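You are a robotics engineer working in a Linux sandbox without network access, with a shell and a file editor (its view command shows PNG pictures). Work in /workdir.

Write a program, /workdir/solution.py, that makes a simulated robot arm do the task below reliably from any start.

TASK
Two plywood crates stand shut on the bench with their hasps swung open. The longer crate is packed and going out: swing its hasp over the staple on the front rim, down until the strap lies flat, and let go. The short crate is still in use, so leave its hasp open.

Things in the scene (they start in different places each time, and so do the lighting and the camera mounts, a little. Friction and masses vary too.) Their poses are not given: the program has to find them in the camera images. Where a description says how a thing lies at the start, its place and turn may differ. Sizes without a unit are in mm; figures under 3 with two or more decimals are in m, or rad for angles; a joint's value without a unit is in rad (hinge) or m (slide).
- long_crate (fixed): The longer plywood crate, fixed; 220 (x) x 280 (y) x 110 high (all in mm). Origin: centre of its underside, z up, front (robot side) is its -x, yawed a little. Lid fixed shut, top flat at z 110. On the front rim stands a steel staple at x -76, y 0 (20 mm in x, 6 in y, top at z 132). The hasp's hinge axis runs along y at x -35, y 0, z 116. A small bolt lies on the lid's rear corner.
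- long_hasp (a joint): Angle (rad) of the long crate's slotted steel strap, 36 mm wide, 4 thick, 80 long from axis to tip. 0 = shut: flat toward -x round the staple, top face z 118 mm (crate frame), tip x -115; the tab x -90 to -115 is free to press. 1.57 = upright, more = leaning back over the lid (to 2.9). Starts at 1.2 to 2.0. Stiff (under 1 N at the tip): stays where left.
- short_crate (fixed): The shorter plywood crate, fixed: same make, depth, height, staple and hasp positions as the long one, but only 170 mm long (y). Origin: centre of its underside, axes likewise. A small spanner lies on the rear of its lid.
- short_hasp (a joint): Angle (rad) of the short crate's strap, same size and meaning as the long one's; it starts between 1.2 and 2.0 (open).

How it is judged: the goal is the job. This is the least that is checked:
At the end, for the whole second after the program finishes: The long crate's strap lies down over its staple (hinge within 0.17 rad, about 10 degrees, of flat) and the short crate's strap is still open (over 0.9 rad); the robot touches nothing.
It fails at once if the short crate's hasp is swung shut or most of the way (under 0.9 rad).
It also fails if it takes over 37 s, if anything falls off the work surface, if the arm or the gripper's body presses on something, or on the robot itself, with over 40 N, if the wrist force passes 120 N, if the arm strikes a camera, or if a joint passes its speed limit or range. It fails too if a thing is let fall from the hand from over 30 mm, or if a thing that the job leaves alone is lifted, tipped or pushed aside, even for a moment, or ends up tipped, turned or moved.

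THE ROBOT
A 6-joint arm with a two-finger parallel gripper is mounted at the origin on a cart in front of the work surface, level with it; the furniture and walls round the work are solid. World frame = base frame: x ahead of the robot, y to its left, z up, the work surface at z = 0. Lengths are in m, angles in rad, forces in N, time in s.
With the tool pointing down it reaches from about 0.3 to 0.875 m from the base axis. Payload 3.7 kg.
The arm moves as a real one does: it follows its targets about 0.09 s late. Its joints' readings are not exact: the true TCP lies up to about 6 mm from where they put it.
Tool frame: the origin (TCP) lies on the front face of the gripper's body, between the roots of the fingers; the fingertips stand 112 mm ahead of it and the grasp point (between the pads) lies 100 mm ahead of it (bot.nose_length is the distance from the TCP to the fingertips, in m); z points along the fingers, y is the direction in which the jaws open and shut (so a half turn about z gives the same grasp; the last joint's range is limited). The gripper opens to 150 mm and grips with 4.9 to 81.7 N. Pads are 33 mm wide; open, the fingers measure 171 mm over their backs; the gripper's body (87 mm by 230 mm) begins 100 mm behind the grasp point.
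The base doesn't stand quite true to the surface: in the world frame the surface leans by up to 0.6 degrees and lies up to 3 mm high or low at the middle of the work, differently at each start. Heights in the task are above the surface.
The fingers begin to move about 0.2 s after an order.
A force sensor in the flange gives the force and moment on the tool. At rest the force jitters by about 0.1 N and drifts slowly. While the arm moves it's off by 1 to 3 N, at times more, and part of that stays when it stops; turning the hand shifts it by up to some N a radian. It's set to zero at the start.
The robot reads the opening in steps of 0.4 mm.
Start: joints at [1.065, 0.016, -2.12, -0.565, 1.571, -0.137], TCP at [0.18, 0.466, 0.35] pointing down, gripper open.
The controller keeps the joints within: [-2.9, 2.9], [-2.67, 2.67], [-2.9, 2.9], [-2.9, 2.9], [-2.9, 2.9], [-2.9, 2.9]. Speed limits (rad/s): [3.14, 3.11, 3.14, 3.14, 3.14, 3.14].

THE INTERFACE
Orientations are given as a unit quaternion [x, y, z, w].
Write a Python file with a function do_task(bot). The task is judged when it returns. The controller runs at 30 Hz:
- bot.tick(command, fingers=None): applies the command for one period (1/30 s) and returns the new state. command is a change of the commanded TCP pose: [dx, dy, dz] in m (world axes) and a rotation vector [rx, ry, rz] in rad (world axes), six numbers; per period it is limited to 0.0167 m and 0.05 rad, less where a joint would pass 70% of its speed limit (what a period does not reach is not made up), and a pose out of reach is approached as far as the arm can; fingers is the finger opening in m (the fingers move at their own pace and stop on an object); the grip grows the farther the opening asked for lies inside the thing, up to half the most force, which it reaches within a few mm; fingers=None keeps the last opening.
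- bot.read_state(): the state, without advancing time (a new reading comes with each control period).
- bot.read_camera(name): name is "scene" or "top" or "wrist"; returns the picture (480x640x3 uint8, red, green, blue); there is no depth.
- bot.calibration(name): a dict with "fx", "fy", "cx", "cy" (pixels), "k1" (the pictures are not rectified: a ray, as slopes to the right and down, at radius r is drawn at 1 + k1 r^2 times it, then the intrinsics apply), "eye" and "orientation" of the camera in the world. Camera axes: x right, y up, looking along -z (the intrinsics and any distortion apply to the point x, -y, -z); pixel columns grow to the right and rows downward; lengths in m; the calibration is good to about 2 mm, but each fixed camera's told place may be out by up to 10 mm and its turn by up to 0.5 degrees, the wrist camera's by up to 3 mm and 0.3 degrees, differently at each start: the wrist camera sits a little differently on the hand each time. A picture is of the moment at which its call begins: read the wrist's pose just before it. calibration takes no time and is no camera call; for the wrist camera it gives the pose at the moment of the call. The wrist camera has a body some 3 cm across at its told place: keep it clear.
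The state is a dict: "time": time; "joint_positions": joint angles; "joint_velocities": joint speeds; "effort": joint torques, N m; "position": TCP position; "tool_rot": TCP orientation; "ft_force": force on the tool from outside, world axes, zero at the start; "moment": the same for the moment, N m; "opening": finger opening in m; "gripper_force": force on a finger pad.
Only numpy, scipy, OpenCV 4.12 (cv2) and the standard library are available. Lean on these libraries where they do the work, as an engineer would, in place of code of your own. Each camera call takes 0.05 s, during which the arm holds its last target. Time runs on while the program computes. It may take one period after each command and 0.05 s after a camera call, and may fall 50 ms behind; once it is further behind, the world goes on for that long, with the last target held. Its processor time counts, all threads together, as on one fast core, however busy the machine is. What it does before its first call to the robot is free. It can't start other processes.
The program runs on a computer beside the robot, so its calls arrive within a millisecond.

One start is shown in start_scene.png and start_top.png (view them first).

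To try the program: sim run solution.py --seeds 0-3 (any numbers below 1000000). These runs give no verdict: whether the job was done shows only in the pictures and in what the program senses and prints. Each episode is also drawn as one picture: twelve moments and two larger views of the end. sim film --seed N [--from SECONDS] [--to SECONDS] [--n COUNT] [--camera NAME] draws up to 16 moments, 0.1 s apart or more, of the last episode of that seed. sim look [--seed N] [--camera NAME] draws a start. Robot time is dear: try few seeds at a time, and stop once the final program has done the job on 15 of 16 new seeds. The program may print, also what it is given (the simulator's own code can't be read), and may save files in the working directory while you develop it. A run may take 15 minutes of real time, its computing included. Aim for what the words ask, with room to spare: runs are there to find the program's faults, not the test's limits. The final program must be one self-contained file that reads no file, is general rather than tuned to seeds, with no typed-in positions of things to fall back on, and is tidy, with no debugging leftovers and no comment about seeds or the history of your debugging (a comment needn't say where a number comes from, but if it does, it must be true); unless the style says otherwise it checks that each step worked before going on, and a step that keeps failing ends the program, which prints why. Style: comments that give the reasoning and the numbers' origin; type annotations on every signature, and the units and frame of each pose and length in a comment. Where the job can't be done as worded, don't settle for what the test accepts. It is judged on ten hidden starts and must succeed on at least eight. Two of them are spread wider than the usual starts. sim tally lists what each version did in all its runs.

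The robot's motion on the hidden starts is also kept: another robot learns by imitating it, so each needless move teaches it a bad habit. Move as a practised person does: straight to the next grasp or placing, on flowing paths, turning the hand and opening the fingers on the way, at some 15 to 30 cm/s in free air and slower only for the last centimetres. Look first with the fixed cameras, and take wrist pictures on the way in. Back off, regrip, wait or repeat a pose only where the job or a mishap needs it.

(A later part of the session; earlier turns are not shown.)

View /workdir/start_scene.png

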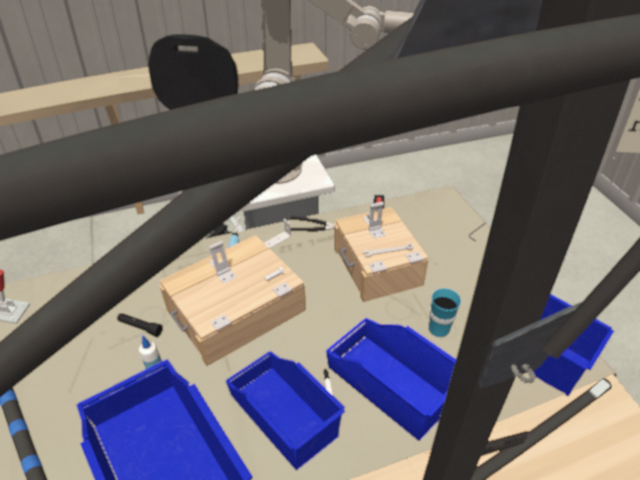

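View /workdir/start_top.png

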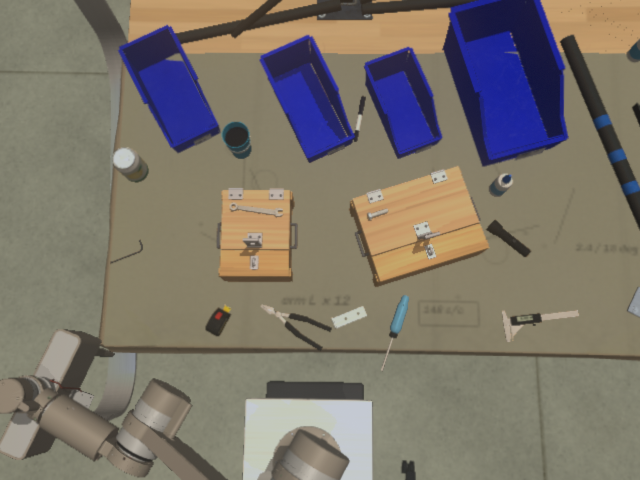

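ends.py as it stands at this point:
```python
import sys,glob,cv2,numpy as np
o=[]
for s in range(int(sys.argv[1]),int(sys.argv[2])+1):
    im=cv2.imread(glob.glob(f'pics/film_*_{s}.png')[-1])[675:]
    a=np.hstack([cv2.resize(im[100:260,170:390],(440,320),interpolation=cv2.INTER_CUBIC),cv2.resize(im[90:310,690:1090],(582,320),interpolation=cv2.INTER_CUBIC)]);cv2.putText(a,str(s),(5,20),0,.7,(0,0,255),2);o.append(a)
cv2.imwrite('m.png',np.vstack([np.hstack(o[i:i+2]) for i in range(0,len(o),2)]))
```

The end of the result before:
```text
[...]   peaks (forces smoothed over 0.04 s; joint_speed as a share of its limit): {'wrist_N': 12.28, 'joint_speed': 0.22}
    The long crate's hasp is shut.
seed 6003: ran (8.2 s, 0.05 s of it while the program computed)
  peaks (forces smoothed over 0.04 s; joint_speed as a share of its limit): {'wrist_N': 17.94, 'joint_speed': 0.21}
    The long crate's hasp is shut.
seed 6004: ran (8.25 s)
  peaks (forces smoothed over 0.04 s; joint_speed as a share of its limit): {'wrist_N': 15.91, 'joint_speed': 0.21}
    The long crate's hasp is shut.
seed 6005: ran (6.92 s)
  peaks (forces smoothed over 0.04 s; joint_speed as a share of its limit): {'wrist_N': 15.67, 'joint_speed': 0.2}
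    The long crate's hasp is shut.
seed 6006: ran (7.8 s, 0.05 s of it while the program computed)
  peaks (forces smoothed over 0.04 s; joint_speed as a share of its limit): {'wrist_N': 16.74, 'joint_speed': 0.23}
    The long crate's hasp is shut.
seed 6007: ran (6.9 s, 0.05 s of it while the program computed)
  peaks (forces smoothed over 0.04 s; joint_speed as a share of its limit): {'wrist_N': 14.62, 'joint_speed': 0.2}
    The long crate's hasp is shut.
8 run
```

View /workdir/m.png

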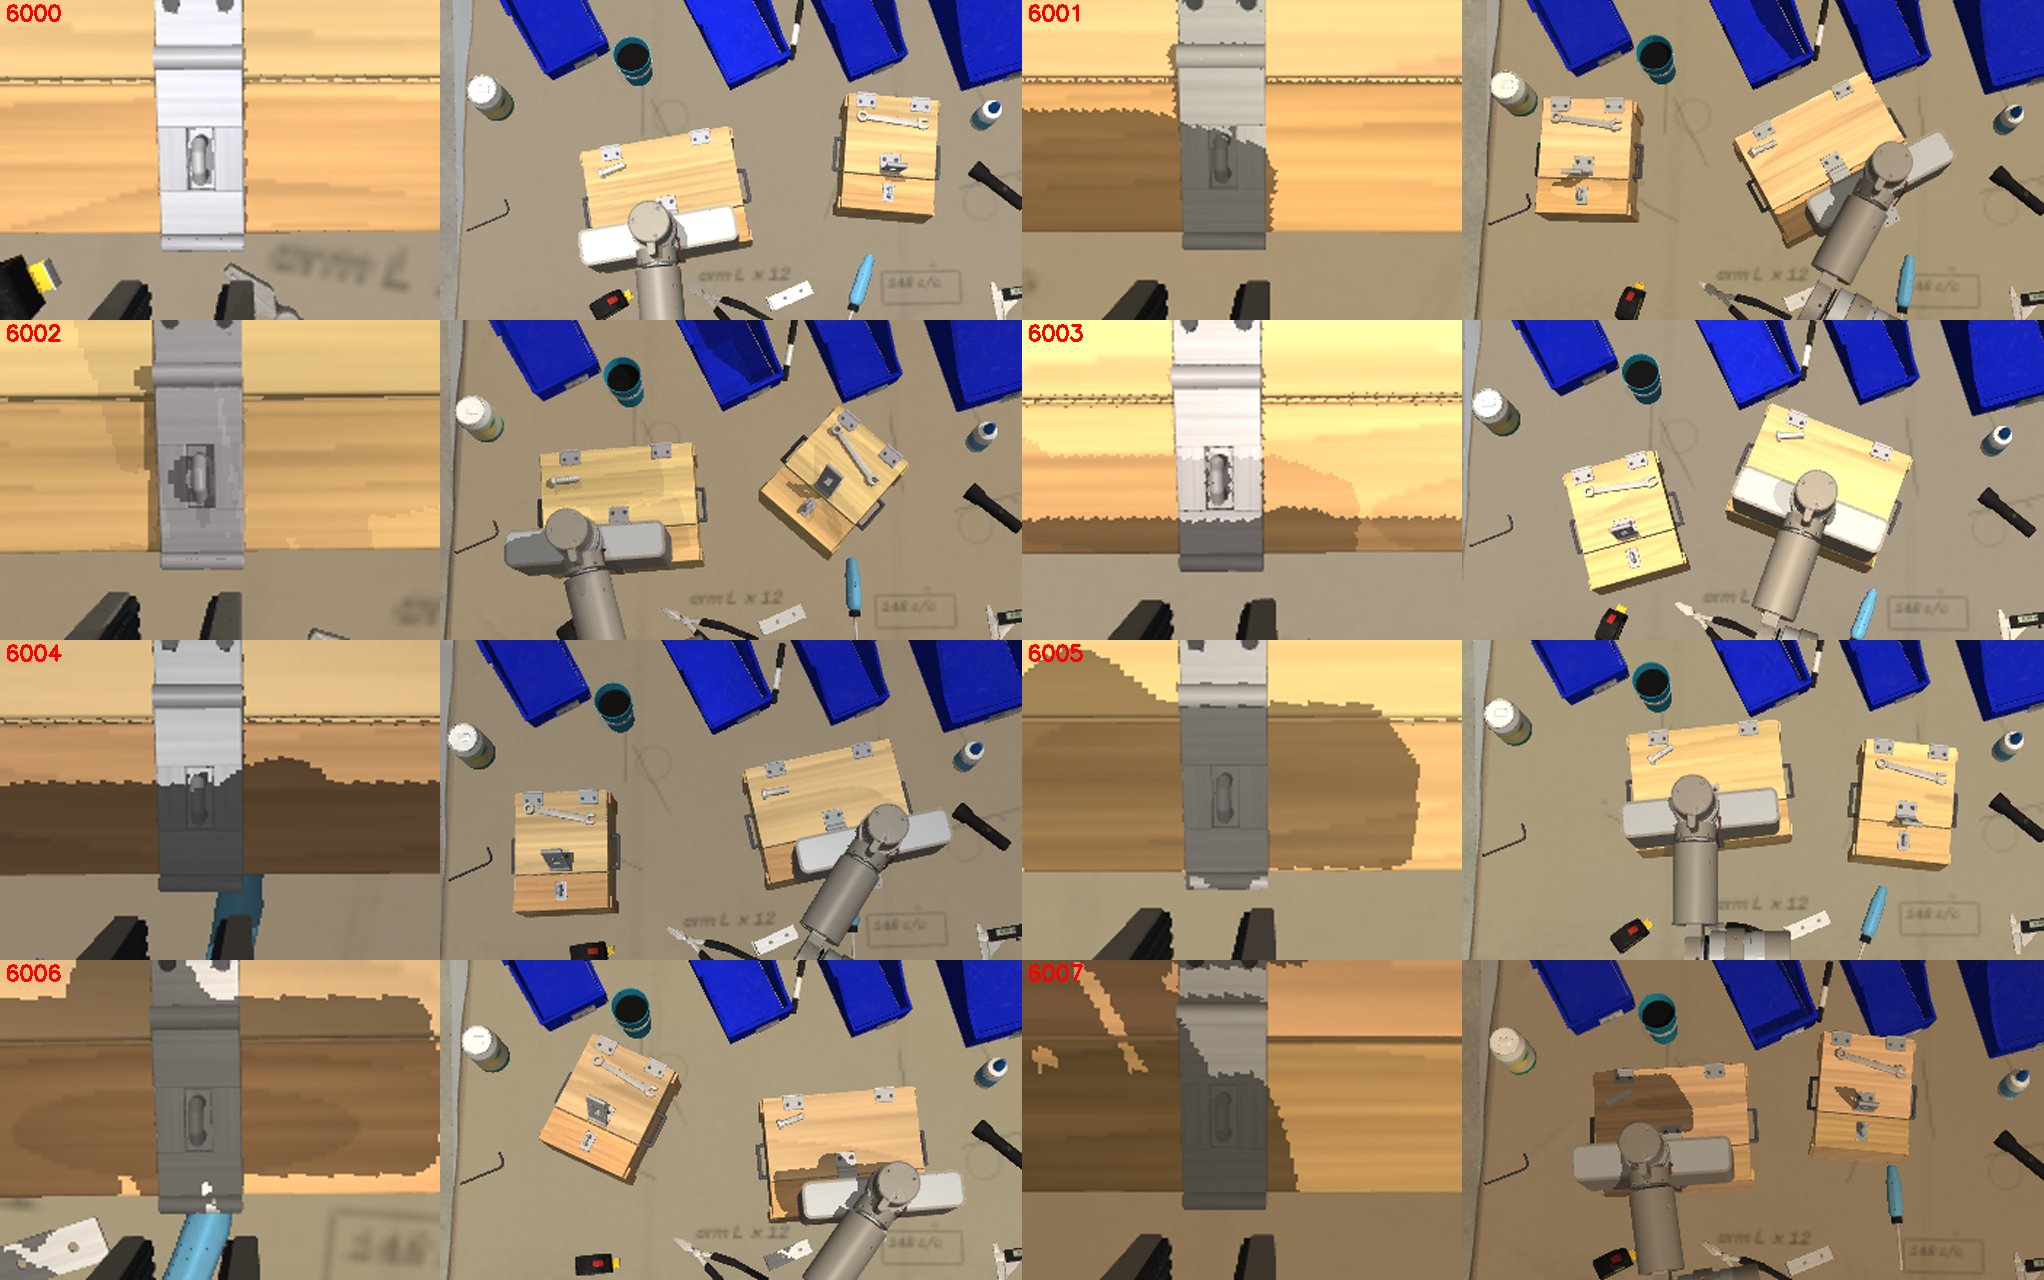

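```bash
cd /workdir; sim run solution.py --seeds 6008-6015 | grep -v -e drawn -e printed; python3 ends.py 6008 6015; sim tally; cat solution.py
```

View /workdir/m.png

```text
seed 6008: ran (6.42 s)
  peaks (forces smoothed over 0.04 s; joint_speed as a share of its limit): {'wrist_N': 11.75, 'joint_speed': 0.18}
    The long crate's hasp is shut.
seed 6009: ran (8.05 s)
  peaks (forces smoothed over 0.04 s; joint_speed as a share of its limit): {'wrist_N': 12.59, 'joint_speed': 0.23}
    The long crate's hasp is shut.
seed 6010: ran (6.55 s)
  peaks (forces smoothed over 0.04 s; joint_speed as a share of its limit): {'wrist_N': 14.34, 'joint_speed': 0.2}
    The long crate's hasp is shut.
seed 6011: ran (6.68 s)
  peaks (forces smoothed over 0.04 s; joint_speed as a share of its limit): {'wrist_N': 13.96, 'joint_speed': 0.22}
    The long crate's hasp is shut.
seed 6012: ran (7.95 s)
  peaks (forces smoothed over 0.04 s; joint_speed as a share of its limit): {'wrist_N': 14.6, 'joint_speed': 0.21}
    The long crate's hasp is shut.
seed 6013: ran (7.95 s)
  peaks (forces smoothed over 0.04 s; joint_speed as a share of its limit): {'wrist_N': 13.49, 'joint_speed': 0.24}
    The long crate's hasp is shut.
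seed 6014: ran (7.92 s)
  peaks (forces smoothed over 0.04 s; joint_speed as a share of its limit): {'wrist_N': 14.34, 'joint_speed': 0.24}
    The long crate's hasp is shut.
seed 6015: ran (6.95 s)
  peaks (forces smoothed over 0.04 s; joint_speed as a share of its limit): {'wrist_N': 12.85, 'joint_speed': 0.2}
    The long crate's hasp is shut.
8 run
version 1, probe.py: 2 runs, on seeds 1-2; peak wrist force 0 N, highest fall 0 mm, largest shift of a thing to be left alone 0 mm
version 2, probe2.py: 4 runs, on seeds 2-4,20; peak wrist force 3 N, highest fall 0 mm, largest shift of a thing to be left alone 0 mm
version 3, t.py: 3 runs, on seeds 2-4; peak wrist force 30 N, highest fall 0 mm, largest shift of a thing to be left alone 0 mm
version 4, t.py: 4 runs, on seeds 20-23; peak wrist force 17 N, highest fall 0 mm, largest shift of a thing to be left alone 0 mm
version 5, tf.py: 1 runs, on seeds 2; peak wrist force 15 N, highest fall 0 mm, largest shift of a thing to be left alone 0 mm
version 6, solution.py: 8 runs, on seeds 5000-5007; peak wrist force 120 N, highest fall 0 mm, largest shift of a thing to be left alone 0 mm
version 7, t.py: 3 runs, on seeds 5002,5004-5005; peak wrist force 26 N, highest fall 0 mm, largest shift of a thing to be left alone 0 mm
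version 8, tf.py: 1 runs, on seeds 2; peak wrist force 22 N, highest fall 0 mm, largest shift of a thing to be left alone 0 mm
version 9, solution.py as it stands: 16 runs, on seeds 6000-6015; peak wrist force 18 N, highest fall 0 mm, largest shift of a thing to be left alone 0 mm
"""Shut the hasp of the longer crate and leave the short crate alone.

The top camera finds the long lid and the lean of its strap; a wrist picture on the way in
corrects the lid's pose. The fingers dip behind the strap and carry it forward and down in one
arc about its hinge, until the force sensor feels it seat. They are parted like a fork, so that
the staple comes up between them. Pressing the free tab instead would mean sliding out over the
strap's rolled tip, where a fingertip can hook and jam.

Units are m, rad, N and s. "World" is the robot's base frame. "Crate" is the long crate's frame:
origin at the centre of its underside, z up, front toward -x. Paths are those of the point
midway between the fingertips.
"""
from __future__ import annotations

from dataclasses import dataclass
from typing import Any

import cv2
import numpy as np
from scipy.interpolate import BSpline
from scipy.ndimage import gaussian_filter1d
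from scipy.optimize import least_squares
from scipy.spatial.transform import Rotation

# Crate and hasp, from the task's description (m, crate frame).
LID_HALF_X, LID_HALF_Y, LID_Z = 0.110, 0.140, 0.110
HINGE_X, HINGE_Z = -0.035, 0.116
STRAP_LENGTH, STRAP_HALF_WIDTH = 0.080, 0.018
SHUT_Z = 0.118  # top face of the shut strap
# Steel plates under the hinge and the staple, measured in wrist pictures and padded a little:
# (x from, x to, half width), m, crate frame.
PLATES = ((-0.042, -0.003, 0.021), (-0.095, -0.057, 0.013))

# The stroke (m, crate frame).
FORK_OPENING = 0.022  # each finger 8 mm clear of the 6 mm staple and 7 mm onto the 36 mm strap
FINGER_HALF = 0.0165  # half the pads' width, which lies along x
TRAVEL_Z = 0.240      # over 40 mm above the tip of an upright strap (z 196 mm) on either crate
ENTRY_GAP = 0.018     # air behind the strap's centre line: its rolled tip plus the sighting errors
ARC_RADIUS = 0.056    # of the fingers' leading edge: good leverage, some 15 mm inside the roll
SEAT_TOLERANCE = 0.008  # height error allowed: well short of the 14 mm up to the staple's top
PRESS_FROM_Z = SHUT_Z + SEAT_TOLERANCE + 0.001  # slow from just above the highest seat

PERIOD = 1 / 30  # s
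MAX_STEP = 0.016  # m: just inside the controller's limit for one period
FREE_SPEED, PUSH_SPEED, PRESS_SPEED = 0.27, 0.12, 0.01  # m/s
RELEASE_SPEED = 0.09  # m/s: the arm lags, so only a brisk start stops the pressure from growing
ACCELERATION = 0.6  # m/s^2, along the path and across it
TURN_RATE = 0.85    # rad/s on average; eased, it peaks at 1.3, inside the controller's 1.5
SEAT_FORCE = 6.0    # N: above the strap's friction (1.5 N here) plus the sensor's error (3 N)
BUMP_FORCE = 12.0   # N: twice that, so only a real obstacle stops the stroke
ATTEMPTS = 3


class StepFailed(Exception):
    """A step did not work; the message says why."""


# ---------------------------------------------------------------- seeing

@dataclass(frozen=True)
class Crate:
    """Pose of the long crate: origin (m, world) and yaw about world z (rad)."""
    origin: np.ndarray
    yaw: float

    def to_world(self, points: np.ndarray) -> np.ndarray:
        """Points (..., 3) in m, from the crate frame to the world."""
        return points @ Rotation.from_euler("z", self.yaw).as_matrix().T + self.origin

    def from_world(self, points: np.ndarray) -> np.ndarray:
        """Points (..., 3) in m, from the world to the crate frame."""
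        return (points - self.origin) @ Rotation.from_euler("z", self.yaw).as_matrix()

    def hand_rotation(self) -> Rotation:
        """Tool orientation (world) for the stroke: pointing down, jaws opening along the hinge.
        Of the two such turns this is the nearer to the start, and its camera leads the way."""
        return Rotation.from_euler("xz", [np.pi, self.yaw])


@dataclass(frozen=True)
class View:
    """A picture, its calibration, and a mask that is 1 where the hand does not hide the scene."""
    image: np.ndarray
    calibration: dict[str, Any]
    clear: np.ndarray

    def project(self, points: np.ndarray) -> np.ndarray:
        """Pixels (..., 2) of points (..., 3) in m, world."""
        c = self.calibration
        local = (points - c["eye"]) @ Rotation.from_quat(c["orientation"]).as_matrix()
        right, down = local[..., 0] / -local[..., 2], local[..., 1] / local[..., 2]
        stretch = 1 + c["k1"] * (right ** 2 + down ** 2)
        return np.stack([c["cx"] + c["fx"] * stretch * right,
                         c["cy"] + c["fy"] * stretch * down], axis=-1).astype(np.float32)

    def sample(self, points: np.ndarray) -> tuple[np.ndarray, np.ndarray]:
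        """Colour and visibility of a grid of points (rows, columns, 3) in m, world."""
        pixels = self.project(points)
        colour = cv2.remap(self.image, pixels, None, cv2.INTER_LINEAR).astype(np.float32)
        return colour, cv2.remap(self.clear, pixels, None, cv2.INTER_NEAREST) > 0


def clear_mask(camera: str) -> np.ndarray:
    """The pixels that show the scene. The wrist camera sees the gripper's body and the forked
    fingers; their outline was read off its pictures and padded for the play of its mount."""
    mask = np.ones((480, 640), np.uint8)
    if camera == "wrist":
        hand = [(0, 332), (165, 332), (237, 242), (332, 242), (346, 332), (640, 332),
                (640, 480), (0, 480)]
        cv2.fillPoly(mask, [np.array(hand, np.int32)], 0)
    return mask


def take_view(bot: Any, camera: str) -> View:
    """Take a picture. The calibration is read first, as the picture is of the call's start."""
    calibration = bot.calibration(camera)
    return View(bot.read_camera(camera), calibration, clear_mask(camera))


def yellowness(colour: np.ndarray) -> np.ndarray:
    """Red and green over blue: high on plywood, about half that on the mat, nil on steel."""
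    return np.maximum((colour[..., 0] + colour[..., 1]) / 2 - colour[..., 2], 0)


def tint(colour: np.ndarray) -> np.ndarray:
    """Yellowness as a share of brightness, which shadows change little."""
    return yellowness(colour) / (colour.mean(axis=-1) + 1)


def lid_grid(xs: np.ndarray, ys: np.ndarray) -> np.ndarray:
    """Points (len(xs), len(ys), 3) at lid height, in m, in the frame of xs and ys."""
    x, y = np.meshgrid(xs, ys, indexing="ij")
    return np.dstack([x, y, np.full_like(x, LID_Z)])


def lid_outline() -> tuple[np.ndarray, np.ndarray, np.ndarray]:
    """Stations round the long lid (m, crate frame), their outward normals and side numbers.
    Those on the ends avoid the corner battens and the handles, whose edges lie beside the lid's."""
    along_y = np.linspace(-0.13, 0.13, 40)
    along_x = np.r_[np.linspace(-0.09, -0.05, 14), np.linspace(0.05, 0.09, 14)]
    rows = [(s * LID_HALF_X, y, LID_Z, s, 0, 0, s > 0) for s in (-1, 1) for y in along_y]
    rows += [(x, s * LID_HALF_Y, LID_Z, 0, s, 0, 2 + (s > 0)) for s in (-1, 1) for x in along_x]
    table = np.array(rows)
    return table[:, :3], table[:, 3:6], table[:, 6].astype(int)


def lid_in_wrist_view(bot: Any, crate: Crate) -> bool:
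    """Whether a wrist picture taken now would show a good stretch of three sides of the lid.
    Asking costs no time, whereas each picture holds the arm up for 0.05 s."""
    stations, _, side = lid_outline()
    mask = clear_mask("wrist")
    _, visible = View(mask, bot.calibration("wrist"), mask).sample(crate.to_world(stations[None]))
    return bool(np.sum(np.bincount(side, visible[0], 4) >= 14) >= 3)


def fit_lid(view: View, guess: Crate, sides_needed: int) -> Crate | None:
    """Fit the long lid's outline to the picture, starting within 30 mm and 4 degrees of it.
    Returns None unless that many of its sides are found where the fit puts them."""
    stations, normals, side = lid_outline()

    # How sharply the wood colour falls off along each normal, in 1 mm steps. Wood in the hand's
    # shadow is no yellower than the lit mat, but its tint is still deeper, so either cue counts.
    # The gain on the tint makes the two about equally strong.
    step, reach = 0.001, 56
    offsets = np.arange(-reach, reach + 1) * step
    probes = guess.to_world(stations[:, None] + offsets[:, None] * normals[:, None])
    colour, visible = view.sample(probes)
    cues = np.stack([np.log(yellowness(colour) + 20), 2 * tint(colour)])
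    fall = -gaussian_filter1d(cues, 1.5, axis=2, order=1).min(axis=0)
    visible = cv2.erode(visible.astype(np.uint8), np.ones((1, 9), np.uint8)) > 0
    fall = np.maximum(fall, 0) * visible

    # Vote over changes of (x, y, z, yaw), so that no single shadow or bin edge can capture the
    # fit. Leverage is how far each change moves a station's edge along its normal; a higher lid
    # seems to spread from the point below the camera.
    eye = view.calibration["eye"]
    sight = stations - guess.from_world(eye)
    spread = (sight * normals).sum(axis=1) / -sight[:, 2]
    leverage = np.c_[normals[:, :2], spread, np.cross(stations, normals)[:, 2]]
    shifts, turns = np.linspace(-0.03, 0.03, 17), np.radians(np.linspace(-4, 4, 7))
    moves = np.stack(np.meshgrid(shifts, shifts, [-0.01, 0, 0.01], turns), axis=-1).reshape(-1, 4)
    columns = np.clip(np.rint(moves @ leverage.T / step).astype(int), -reach, reach) + reach
    index = np.arange(len(stations))
    votes = gaussian_filter1d(np.minimum(fall, 0.08), 2.5, axis=1)  # capped at a plain lid edge
    best = votes[index, columns].sum(axis=1).argmax()

    near = np.abs(np.arange(len(offsets)) - columns[best][:, None]) <= 6
    peak = (fall * near).argmax(axis=1)
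    in_sight = visible[index, columns[best]]
    found = in_sight & (fall[index, peak] > 0.02)
    rays = probes[index, peak] - eye

    def misfit(pose: np.ndarray) -> np.ndarray:
        """Distance (m) of each edge point from the outline for pose = (x, y, z, yaw), world."""
        hits = eye + rays * ((pose[2] + LID_Z - eye[2]) / rays[:, 2:])
        return ((Crate(pose[:3], pose[3]).from_world(hits) - stations) * normals).sum(axis=1)

    # The lid's apparent size gives its height; a weak pull keeps that near the bench's.
    start = np.r_[guess.to_world(moves[best, :3]), guess.yaw + moves[best, 3]]
    pose = least_squares(lambda p: np.r_[misfit(p)[found], 0.2 * p[2]], start,
                         loss="soft_l1", f_scale=0.001, max_nfev=15).x
    agree = np.bincount(side, found & (np.abs(misfit(pose)) < 0.003), 4)
    if np.sum(agree >= np.maximum(6, 0.4 * np.bincount(side, in_sight, 4))) < sides_needed:
        return None
    return Crate(pose[:3], pose[3])


def find_long_crate(view: View) -> Crate | None:
    """Search the top picture for a wooden rectangle the size of the long lid. All four sides
    must fit, which the short lid, 110 mm shorter, cannot do."""
    cell, band = 0.006, 0.025  # m: map resolution; strips compared inside and outside the outline
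    xs, ys = np.arange(0.2, 1.05, cell), np.arange(-0.7, 0.7, cell)  # m, world: the arm's reach
    wood = yellowness(view.sample(lid_grid(xs, ys))[0])
    wood = np.maximum(wood, np.median(wood))  # what is duller than the mat is just background
    span = np.arange(-35, 36) * cell
    patch = lid_grid(span, span)
    yaws = np.radians(np.arange(-60, 61, 5))
    scores = []
    for yaw in yaws:
        local = np.abs(Crate(np.zeros(3), yaw).from_world(patch))
        beyond = np.maximum(local[..., 0] - LID_HALF_X, local[..., 1] - LID_HALF_Y)
        inner, outer = (beyond < 0) & (beyond > -band), (beyond > 0) & (beyond < band)
        scores.append(cv2.filter2D(wood, -1, inner / inner.sum() - outer / outer.sum()))
    score = np.array(scores)
    for _ in range(3):  # the two crates and the bench's wooden strip
        k, i, j = np.unravel_index(score.argmax(), score.shape)
        crate = fit_lid(view, Crate(np.array([xs[i], ys[j], 0.0]), yaws[k]), sides_needed=4)
        if crate is not None:
            return crate
        score[:, np.hypot(xs[:, None] - xs[i], ys - ys[j]) < LID_HALF_X] = -np.inf
    return None


def strap_point(angle: float, radius: float) -> np.ndarray:
    """The point (m, crate frame) on the strap's centre line at a radius (m) from the hinge."""
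    return np.array([HINGE_X - radius * np.cos(angle), 0.0, HINGE_Z + radius * np.sin(angle)])


def strap_angle(view: View, crate: Crate) -> float:
    """The hinge angle (rad) whose silhouette best covers the grey steel seen against the lid."""
    cell = 0.001  # m
    xs, ys = np.arange(-LID_HALF_X, 0.08, cell), np.arange(-0.08, 0.08, cell)  # m, crate frame
    grid = lid_grid(xs, ys)
    colour, visible = view.sample(crate.to_world(grid))
    shade = tint(colour)
    steel = np.clip(1 - 1.6 * shade / np.median(shade[visible]), -1, 1) * visible  # wood: -0.6
    for x_from, x_to, half_width in PLATES:  # steel at any angle, so no evidence
        steel[np.ix_((xs > x_from) & (xs < x_to), np.abs(ys) < half_width)] = 0

    eye = crate.from_world(view.calibration["eye"])
    angles = np.arange(0, 2.9, 0.04)
    scores = []
    for angle in angles:
        face = 0.0025 * np.array([np.sin(angle), 0, np.cos(angle)])  # half thickness, with blur
        corners = np.array([strap_point(angle, radius) + side * face + [0, y, 0]
                            for radius in (0, STRAP_LENGTH) for side in (-1, 1)
                            for y in (-STRAP_HALF_WIDTH, STRAP_HALF_WIDTH)])
        on_lid = eye + (corners - eye) * ((LID_Z - eye[2]) / (corners[:, 2:] - eye[2]))
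        cells = np.rint((on_lid - grid[0, 0])[:, 1::-1] / cell).astype(np.int32)
        outline = cv2.fillConvexPoly(np.zeros(steel.shape, np.uint8), cv2.convexHull(cells), 1)
        scores.append(steel[outline > 0].sum())
    # Against its own plate the strap shows little. Of the angles that fit about equally (to
    # within 20 mm^2), take the widest: entering too far behind it costs only a little travel.
    return float(angles[np.array(scores) > max(scores) - 20].max())


# ---------------------------------------------------------------- moving

def rounded(corners: list[np.ndarray]) -> np.ndarray:
    """Dense points (m) on a smooth curve that runs along a polygon and cuts its corners."""
    knots = np.r_[0, 0, np.linspace(0, 1, len(corners) - 1), 1, 1]
    return BSpline(knots, np.array(corners), 2)(np.linspace(0, 1, 150 * len(corners)))


def timed(path: np.ndarray, limit: np.ndarray, start_speed: float, end_speed: float) -> np.ndarray:
    """One point (m) per control period along a path, from start_speed to end_speed, within the
    speed limit at each point (all m/s) and ACCELERATION."""
    arc = np.r_[0, np.cumsum(np.linalg.norm(np.diff(path, axis=0), axis=1))]
    bend = np.linalg.norm(np.gradient(np.gradient(path, arc, axis=0), arc, axis=0), axis=1)
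    squared = np.minimum(limit ** 2, ACCELERATION / (bend + 1e-6))
    squared[0], squared[-1] = start_speed ** 2, end_speed ** 2
    gain = 2 * ACCELERATION * arc  # v^2 changes by at most 2 a s, forward and backward
    squared = np.minimum.accumulate(squared - gain) + gain
    squared = np.minimum.accumulate((squared + gain)[::-1])[::-1] - gain
    speed = np.sqrt(np.maximum(squared, 0))
    time = np.r_[0, np.cumsum(2 * np.diff(arc) / (speed[1:] + speed[:-1]))]
    ticks = np.linspace(0, time[-1], int(np.ceil(time[-1] / PERIOD)) + 1)[1:]
    return np.stack([np.interp(ticks, time, axis) for axis in path.T], axis=1)


def ease(share: float) -> float:
    """Rises from 0 to 1 as share does, with no jump in speed at either end."""
    share = min(max(share, 0.0), 1.0)
    return share * share * (3 - 2 * share)


class Hand:
    """Commands the forked fingertips in absolute terms; the controller takes only increments."""

    def __init__(self, bot: Any) -> None:
        self.bot = bot
        self.state = bot.read_state()
        self.rotation = Rotation.from_quat(self.state["tool_rot"])  # commanded, world
        self.target = self.tips()  # commanded fingertips, m, world

    def nose(self, rotation: Rotation) -> np.ndarray:
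        """From the TCP to the fingertips (m, world) for a tool orientation (world)."""
        return rotation.apply([0, 0, self.bot.nose_length])

    def tips(self) -> np.ndarray:
        """Measured position of the fingertips (m, world)."""
        return self.state["position"] + self.nose(Rotation.from_quat(self.state["tool_rot"]))

    def force(self) -> np.ndarray:
        """Force on the tool (N, world)."""
        return np.array(self.state["ft_force"])

    def step(self, target: np.ndarray, rotation: Rotation) -> None:
        """One period toward a fingertip position (m, world) and tool orientation (world)."""
        ahead = target - self.target
        target = self.target + ahead * MAX_STEP / max(np.linalg.norm(ahead), MAX_STEP)
        shift = (target - self.nose(rotation)) - (self.target - self.nose(self.rotation))
        turn = (rotation * self.rotation.inv()).as_rotvec()
        self.state = self.bot.tick(np.r_[shift, turn], FORK_OPENING)
        self.target, self.rotation = target, rotation


# ---------------------------------------------------------------- the job

def plan_stroke(start: np.ndarray, angle: float, turn: float) -> tuple[np.ndarray, np.ndarray]:
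    """Timed path from start, down behind a strap at this angle (rad) and round its hinge to just
    above flat, leaving time for a turn of the hand (rad) in the air; also the point where the
    path turns down. All in m, crate frame."""
    angle = max(angle, 1.2)  # a strap already part shut is met farther along the same arc
    tip = strap_point(angle, STRAP_LENGTH)
    # The strap's rearmost part within the fingers' reach: its tip if it leans back, else the
    # part on the arc.
    entry_x = max(tip[0], strap_point(angle, ARC_RADIUS)[0]) + ENTRY_GAP + FINGER_HALF
    # Catch it 22 mm below its tip, but clear of the lid and no higher than the arc's top.
    catch = np.array([entry_x, 0, np.clip(tip[2] - 0.022, LID_Z + 0.012, HINGE_Z + ARC_RADIUS)])
    # Two corners of the octagon round the arc, which rounds to very nearly that circle.
    upper, lower = (strap_point(a, ARC_RADIUS / np.cos(np.pi / 8)) + [FINGER_HALF, 0, 0]
                    for a in (3 * np.pi / 8, np.pi / 8))
    above = np.array([entry_x, 0, TRAVEL_Z])
    level = np.r_[start[:2], TRAVEL_Z]
    distance = np.linalg.norm(above - level)
    heading = (above - level) / distance
    lead = min(0.09, distance / 3)  # m over which the level flight bends into the descent
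    path = rounded([start, level + lead / 3 * heading, above - lead * heading, above,
                    catch, catch + 0.4 * (upper - catch), upper, lower,
                    np.r_[lower[:2], PRESS_FROM_Z]])
    free_speed = np.clip(distance * TURN_RATE / max(turn, 1e-3), PUSH_SPEED, FREE_SPEED)
    limit = np.where(path[:, 2] < HINGE_Z + STRAP_LENGTH, PUSH_SPEED, free_speed)
    return timed(path, limit, 0.0, PRESS_SPEED), above


def swing_strap(hand: Hand, guess: Crate, angle: float) -> Crate:
    """Fly to the strap, which stands at this angle (rad), and swing it nearly shut without
    stopping. Returns the crate's pose as the wrist camera saw it on the way."""
    initial = hand.rotation
    turn = (guess.hand_rotation() * initial.inv()).as_rotvec()
    points, above = plan_stroke(guess.from_world(hand.target), angle, np.linalg.norm(turn))
    # The picture is taken between 80 mm before the turn down, when the camera is over the lid,
    # and the point where the fingers are about to pass the strap's tip.
    next_look = int(np.argmax(np.linalg.norm(points - above, axis=1) < 0.08))
    last_look = int(np.flatnonzero(points[:, 2] > TRAVEL_Z - 0.025)[-1])
    crate, seen_at = guess, None
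    idle_force = hand.force()
    for i, point in enumerate(points):
        if seen_at is None and i >= next_look and lid_in_wrist_view(hand.bot, guess):
            next_look = i + 4  # should the fit fail, try again from a little farther on
            fit = fit_lid(take_view(hand.bot, "wrist"), guess, sides_needed=3)
            if fit is not None:
                crate, seen_at = fit, i
        if seen_at is None and i >= last_look:
            raise StepFailed("the wrist camera did not find the long crate's lid")
        # The correction (up to some 25 mm) is blended in over 0.5 s.
        share = 0.0 if seen_at is None else ease((i - seen_at + 1) * PERIOD / 0.5)
        target = (1 - share) * guess.to_world(point) + share * crate.to_world(point)
        hand.step(target, Rotation.from_rotvec(turn * ease((i + 1) / last_look)) * initial)
        if i <= last_look:
            idle_force += 0.2 * (hand.force() - idle_force)  # follows the sensor's slow errors
        if np.linalg.norm(hand.force() - idle_force) > BUMP_FORCE:
            for _ in range(3):  # unload: back to where the lagging arm was before it struck
                hand.step(crate.to_world(points[max(i - 6, 0)]), hand.rotation)
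            raise StepFailed("the fingers met something firm during the stroke")
    return crate


def seat_strap(hand: Hand, crate: Crate) -> None:
    """Sink slowly until the strap seats, and check that it does so at the shut height."""
    idle_force = hand.force()
    while hand.force()[2] - idle_force[2] < SEAT_FORCE:
        if crate.from_world(hand.tips())[2] < SHUT_Z - SEAT_TOLERANCE:
            raise StepFailed("the fingers felt no strap at the shut height")
        hand.step(hand.target - [0, 0, PRESS_SPEED * PERIOD], hand.rotation)
    excess = crate.from_world(hand.tips())[2] - SHUT_Z
    if excess > SEAT_TOLERANCE:
        raise StepFailed(f"the fingers were stopped {1000 * excess:.0f} mm above the shut height")


def withdraw(hand: Hand, crate: Crate, rise: float, back: float) -> None:
    """Let go: leave straight upward, clear of the staple, and end higher by rise (m) and toward
    the crate's front by back (m)."""
    start = crate.from_world(hand.target)
    path = rounded([start, start + [0, 0, 0.8 * rise], start + [-back, 0, rise]])
    for point in timed(path, np.full(len(path), FREE_SPEED), RELEASE_SPEED, 0.0):
        hand.step(crate.to_world(point), hand.rotation)
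    for _ in range(3):  # the arm follows 0.09 s late
        hand.step(hand.target, hand.rotation)


def do_task(bot: Any) -> None:
    """Shut the long crate's hasp, or print why that could not be done."""
    for _ in range(ATTEMPTS):
        view = take_view(bot, "top")
        crate = find_long_crate(view)
        if crate is not None:
            break
    else:
        print("Giving up: the top camera did not find the long crate.")
        return
    angle = strap_angle(view, crate)
    # From 1.5 m away the lid's size is a poor measure of height; the bench is nearer to z = 0.
    crate = Crate(np.r_[crate.origin[:2], 0.0], crate.yaw)

    hand = Hand(bot)
    for _ in range(ATTEMPTS):
        try:
            crate = swing_strap(hand, crate, angle)
            seat_strap(hand, crate)
            withdraw(hand, crate, rise=0.08, back=0.05)  # this also uncovers the strap
            # Touch has vouched for the height. Sight, which is coarse near flat, shows that it
            # was the strap and not the bare rim that lay under the fingers.
            if strap_angle(take_view(bot, "wrist"), crate) > 0.8:
                raise StepFailed("the strap still stands open after the stroke")
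            print("The long crate's hasp is shut.")
            return
        except StepFailed as failure:
            print(f"Attempt failed: {failure}.")
        withdraw(hand, crate, rise=max(TRAVEL_Z - crate.from_world(hand.target)[2], 0.01), back=0)
        view = take_view(bot, "wrist")
        crate = fit_lid(view, crate, sides_needed=3) or crate
        angle = strap_angle(view, crate)
    print(f"Giving up: the hasp was not shut in {ATTEMPTS} attempts.")
```

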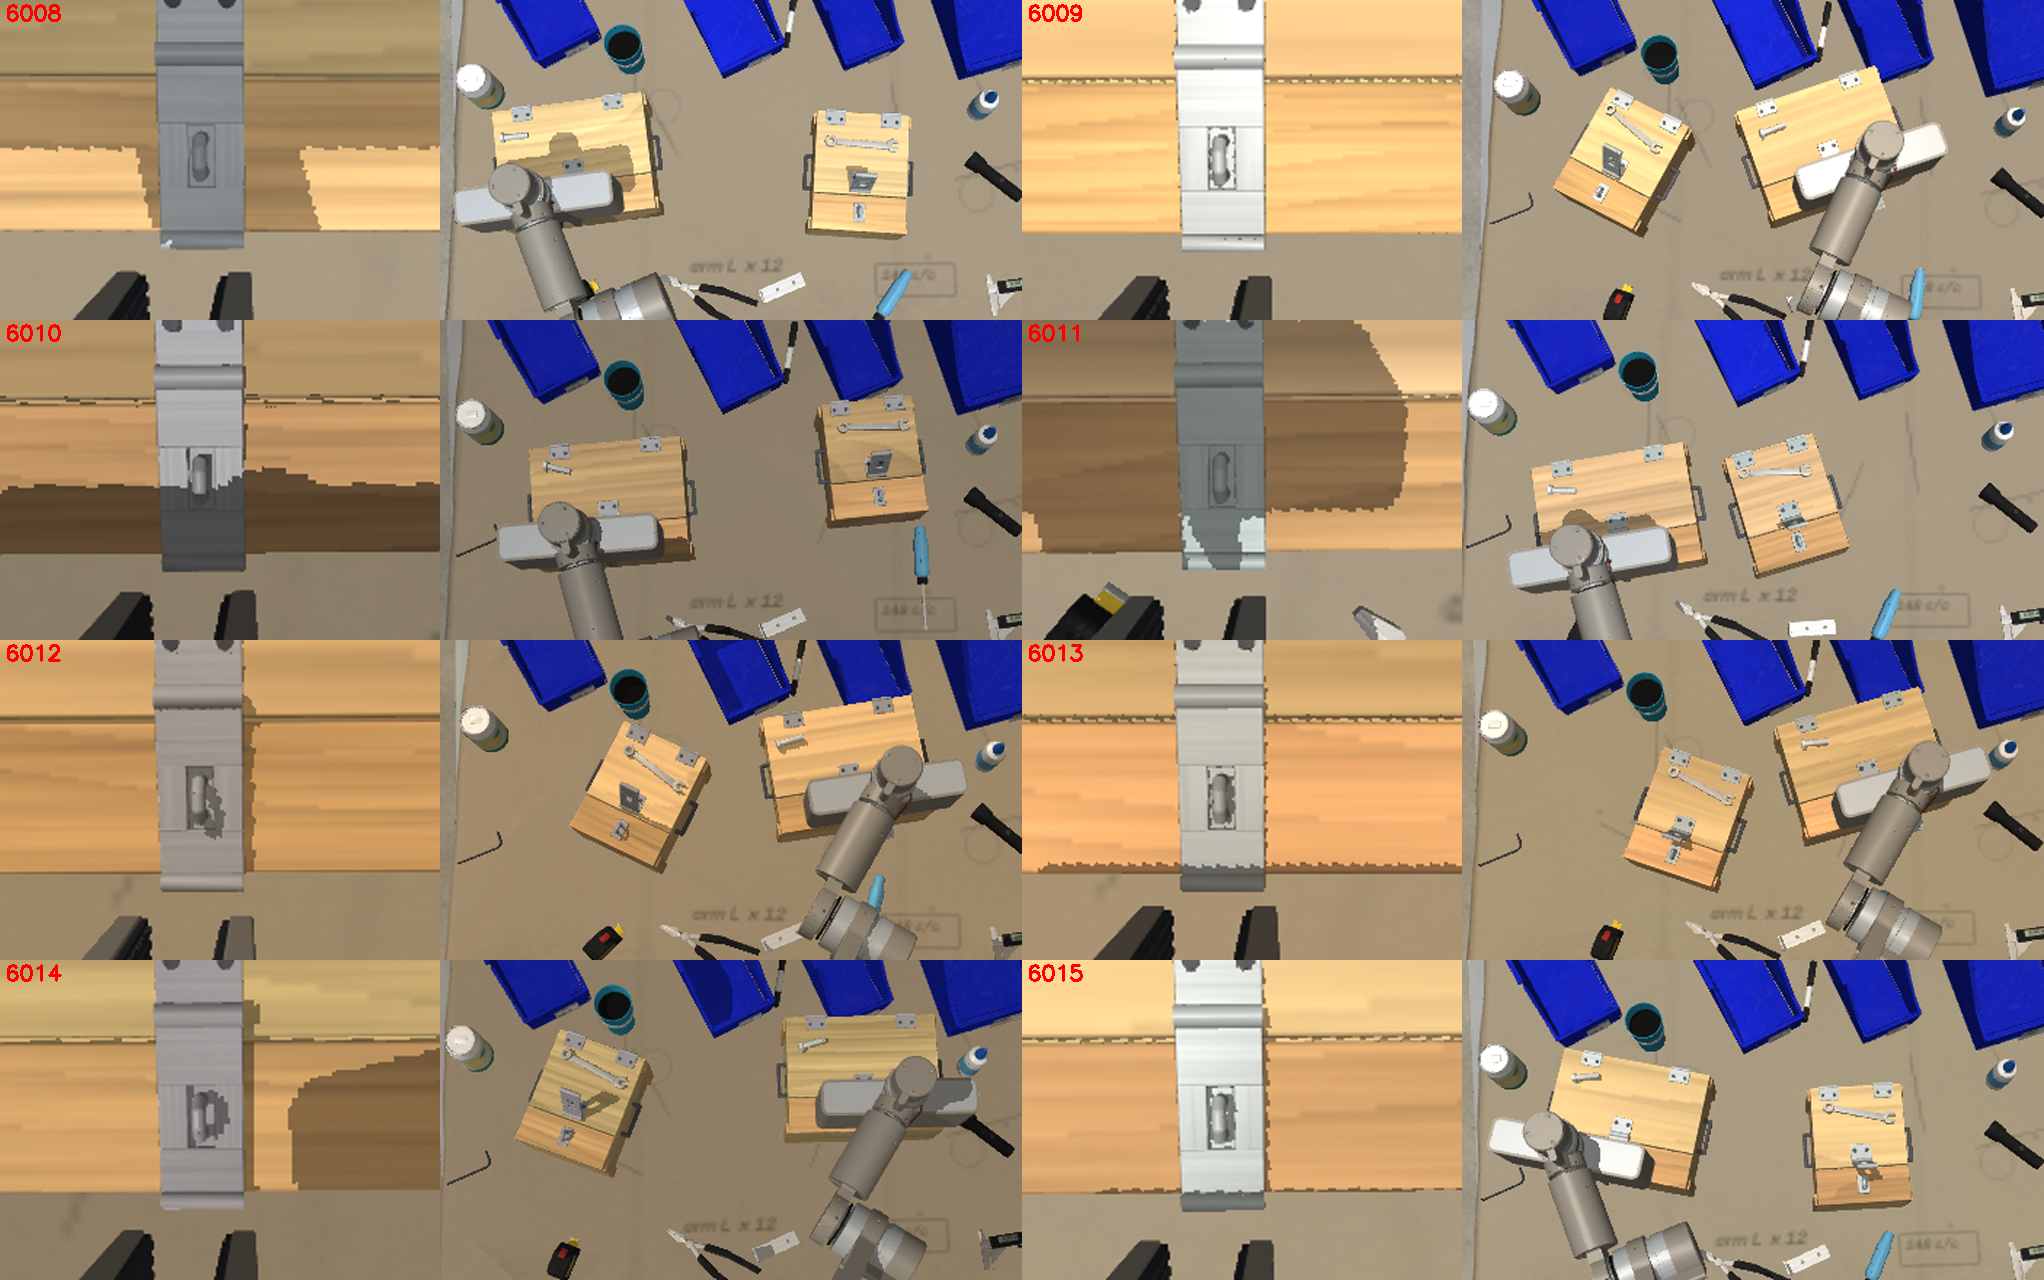

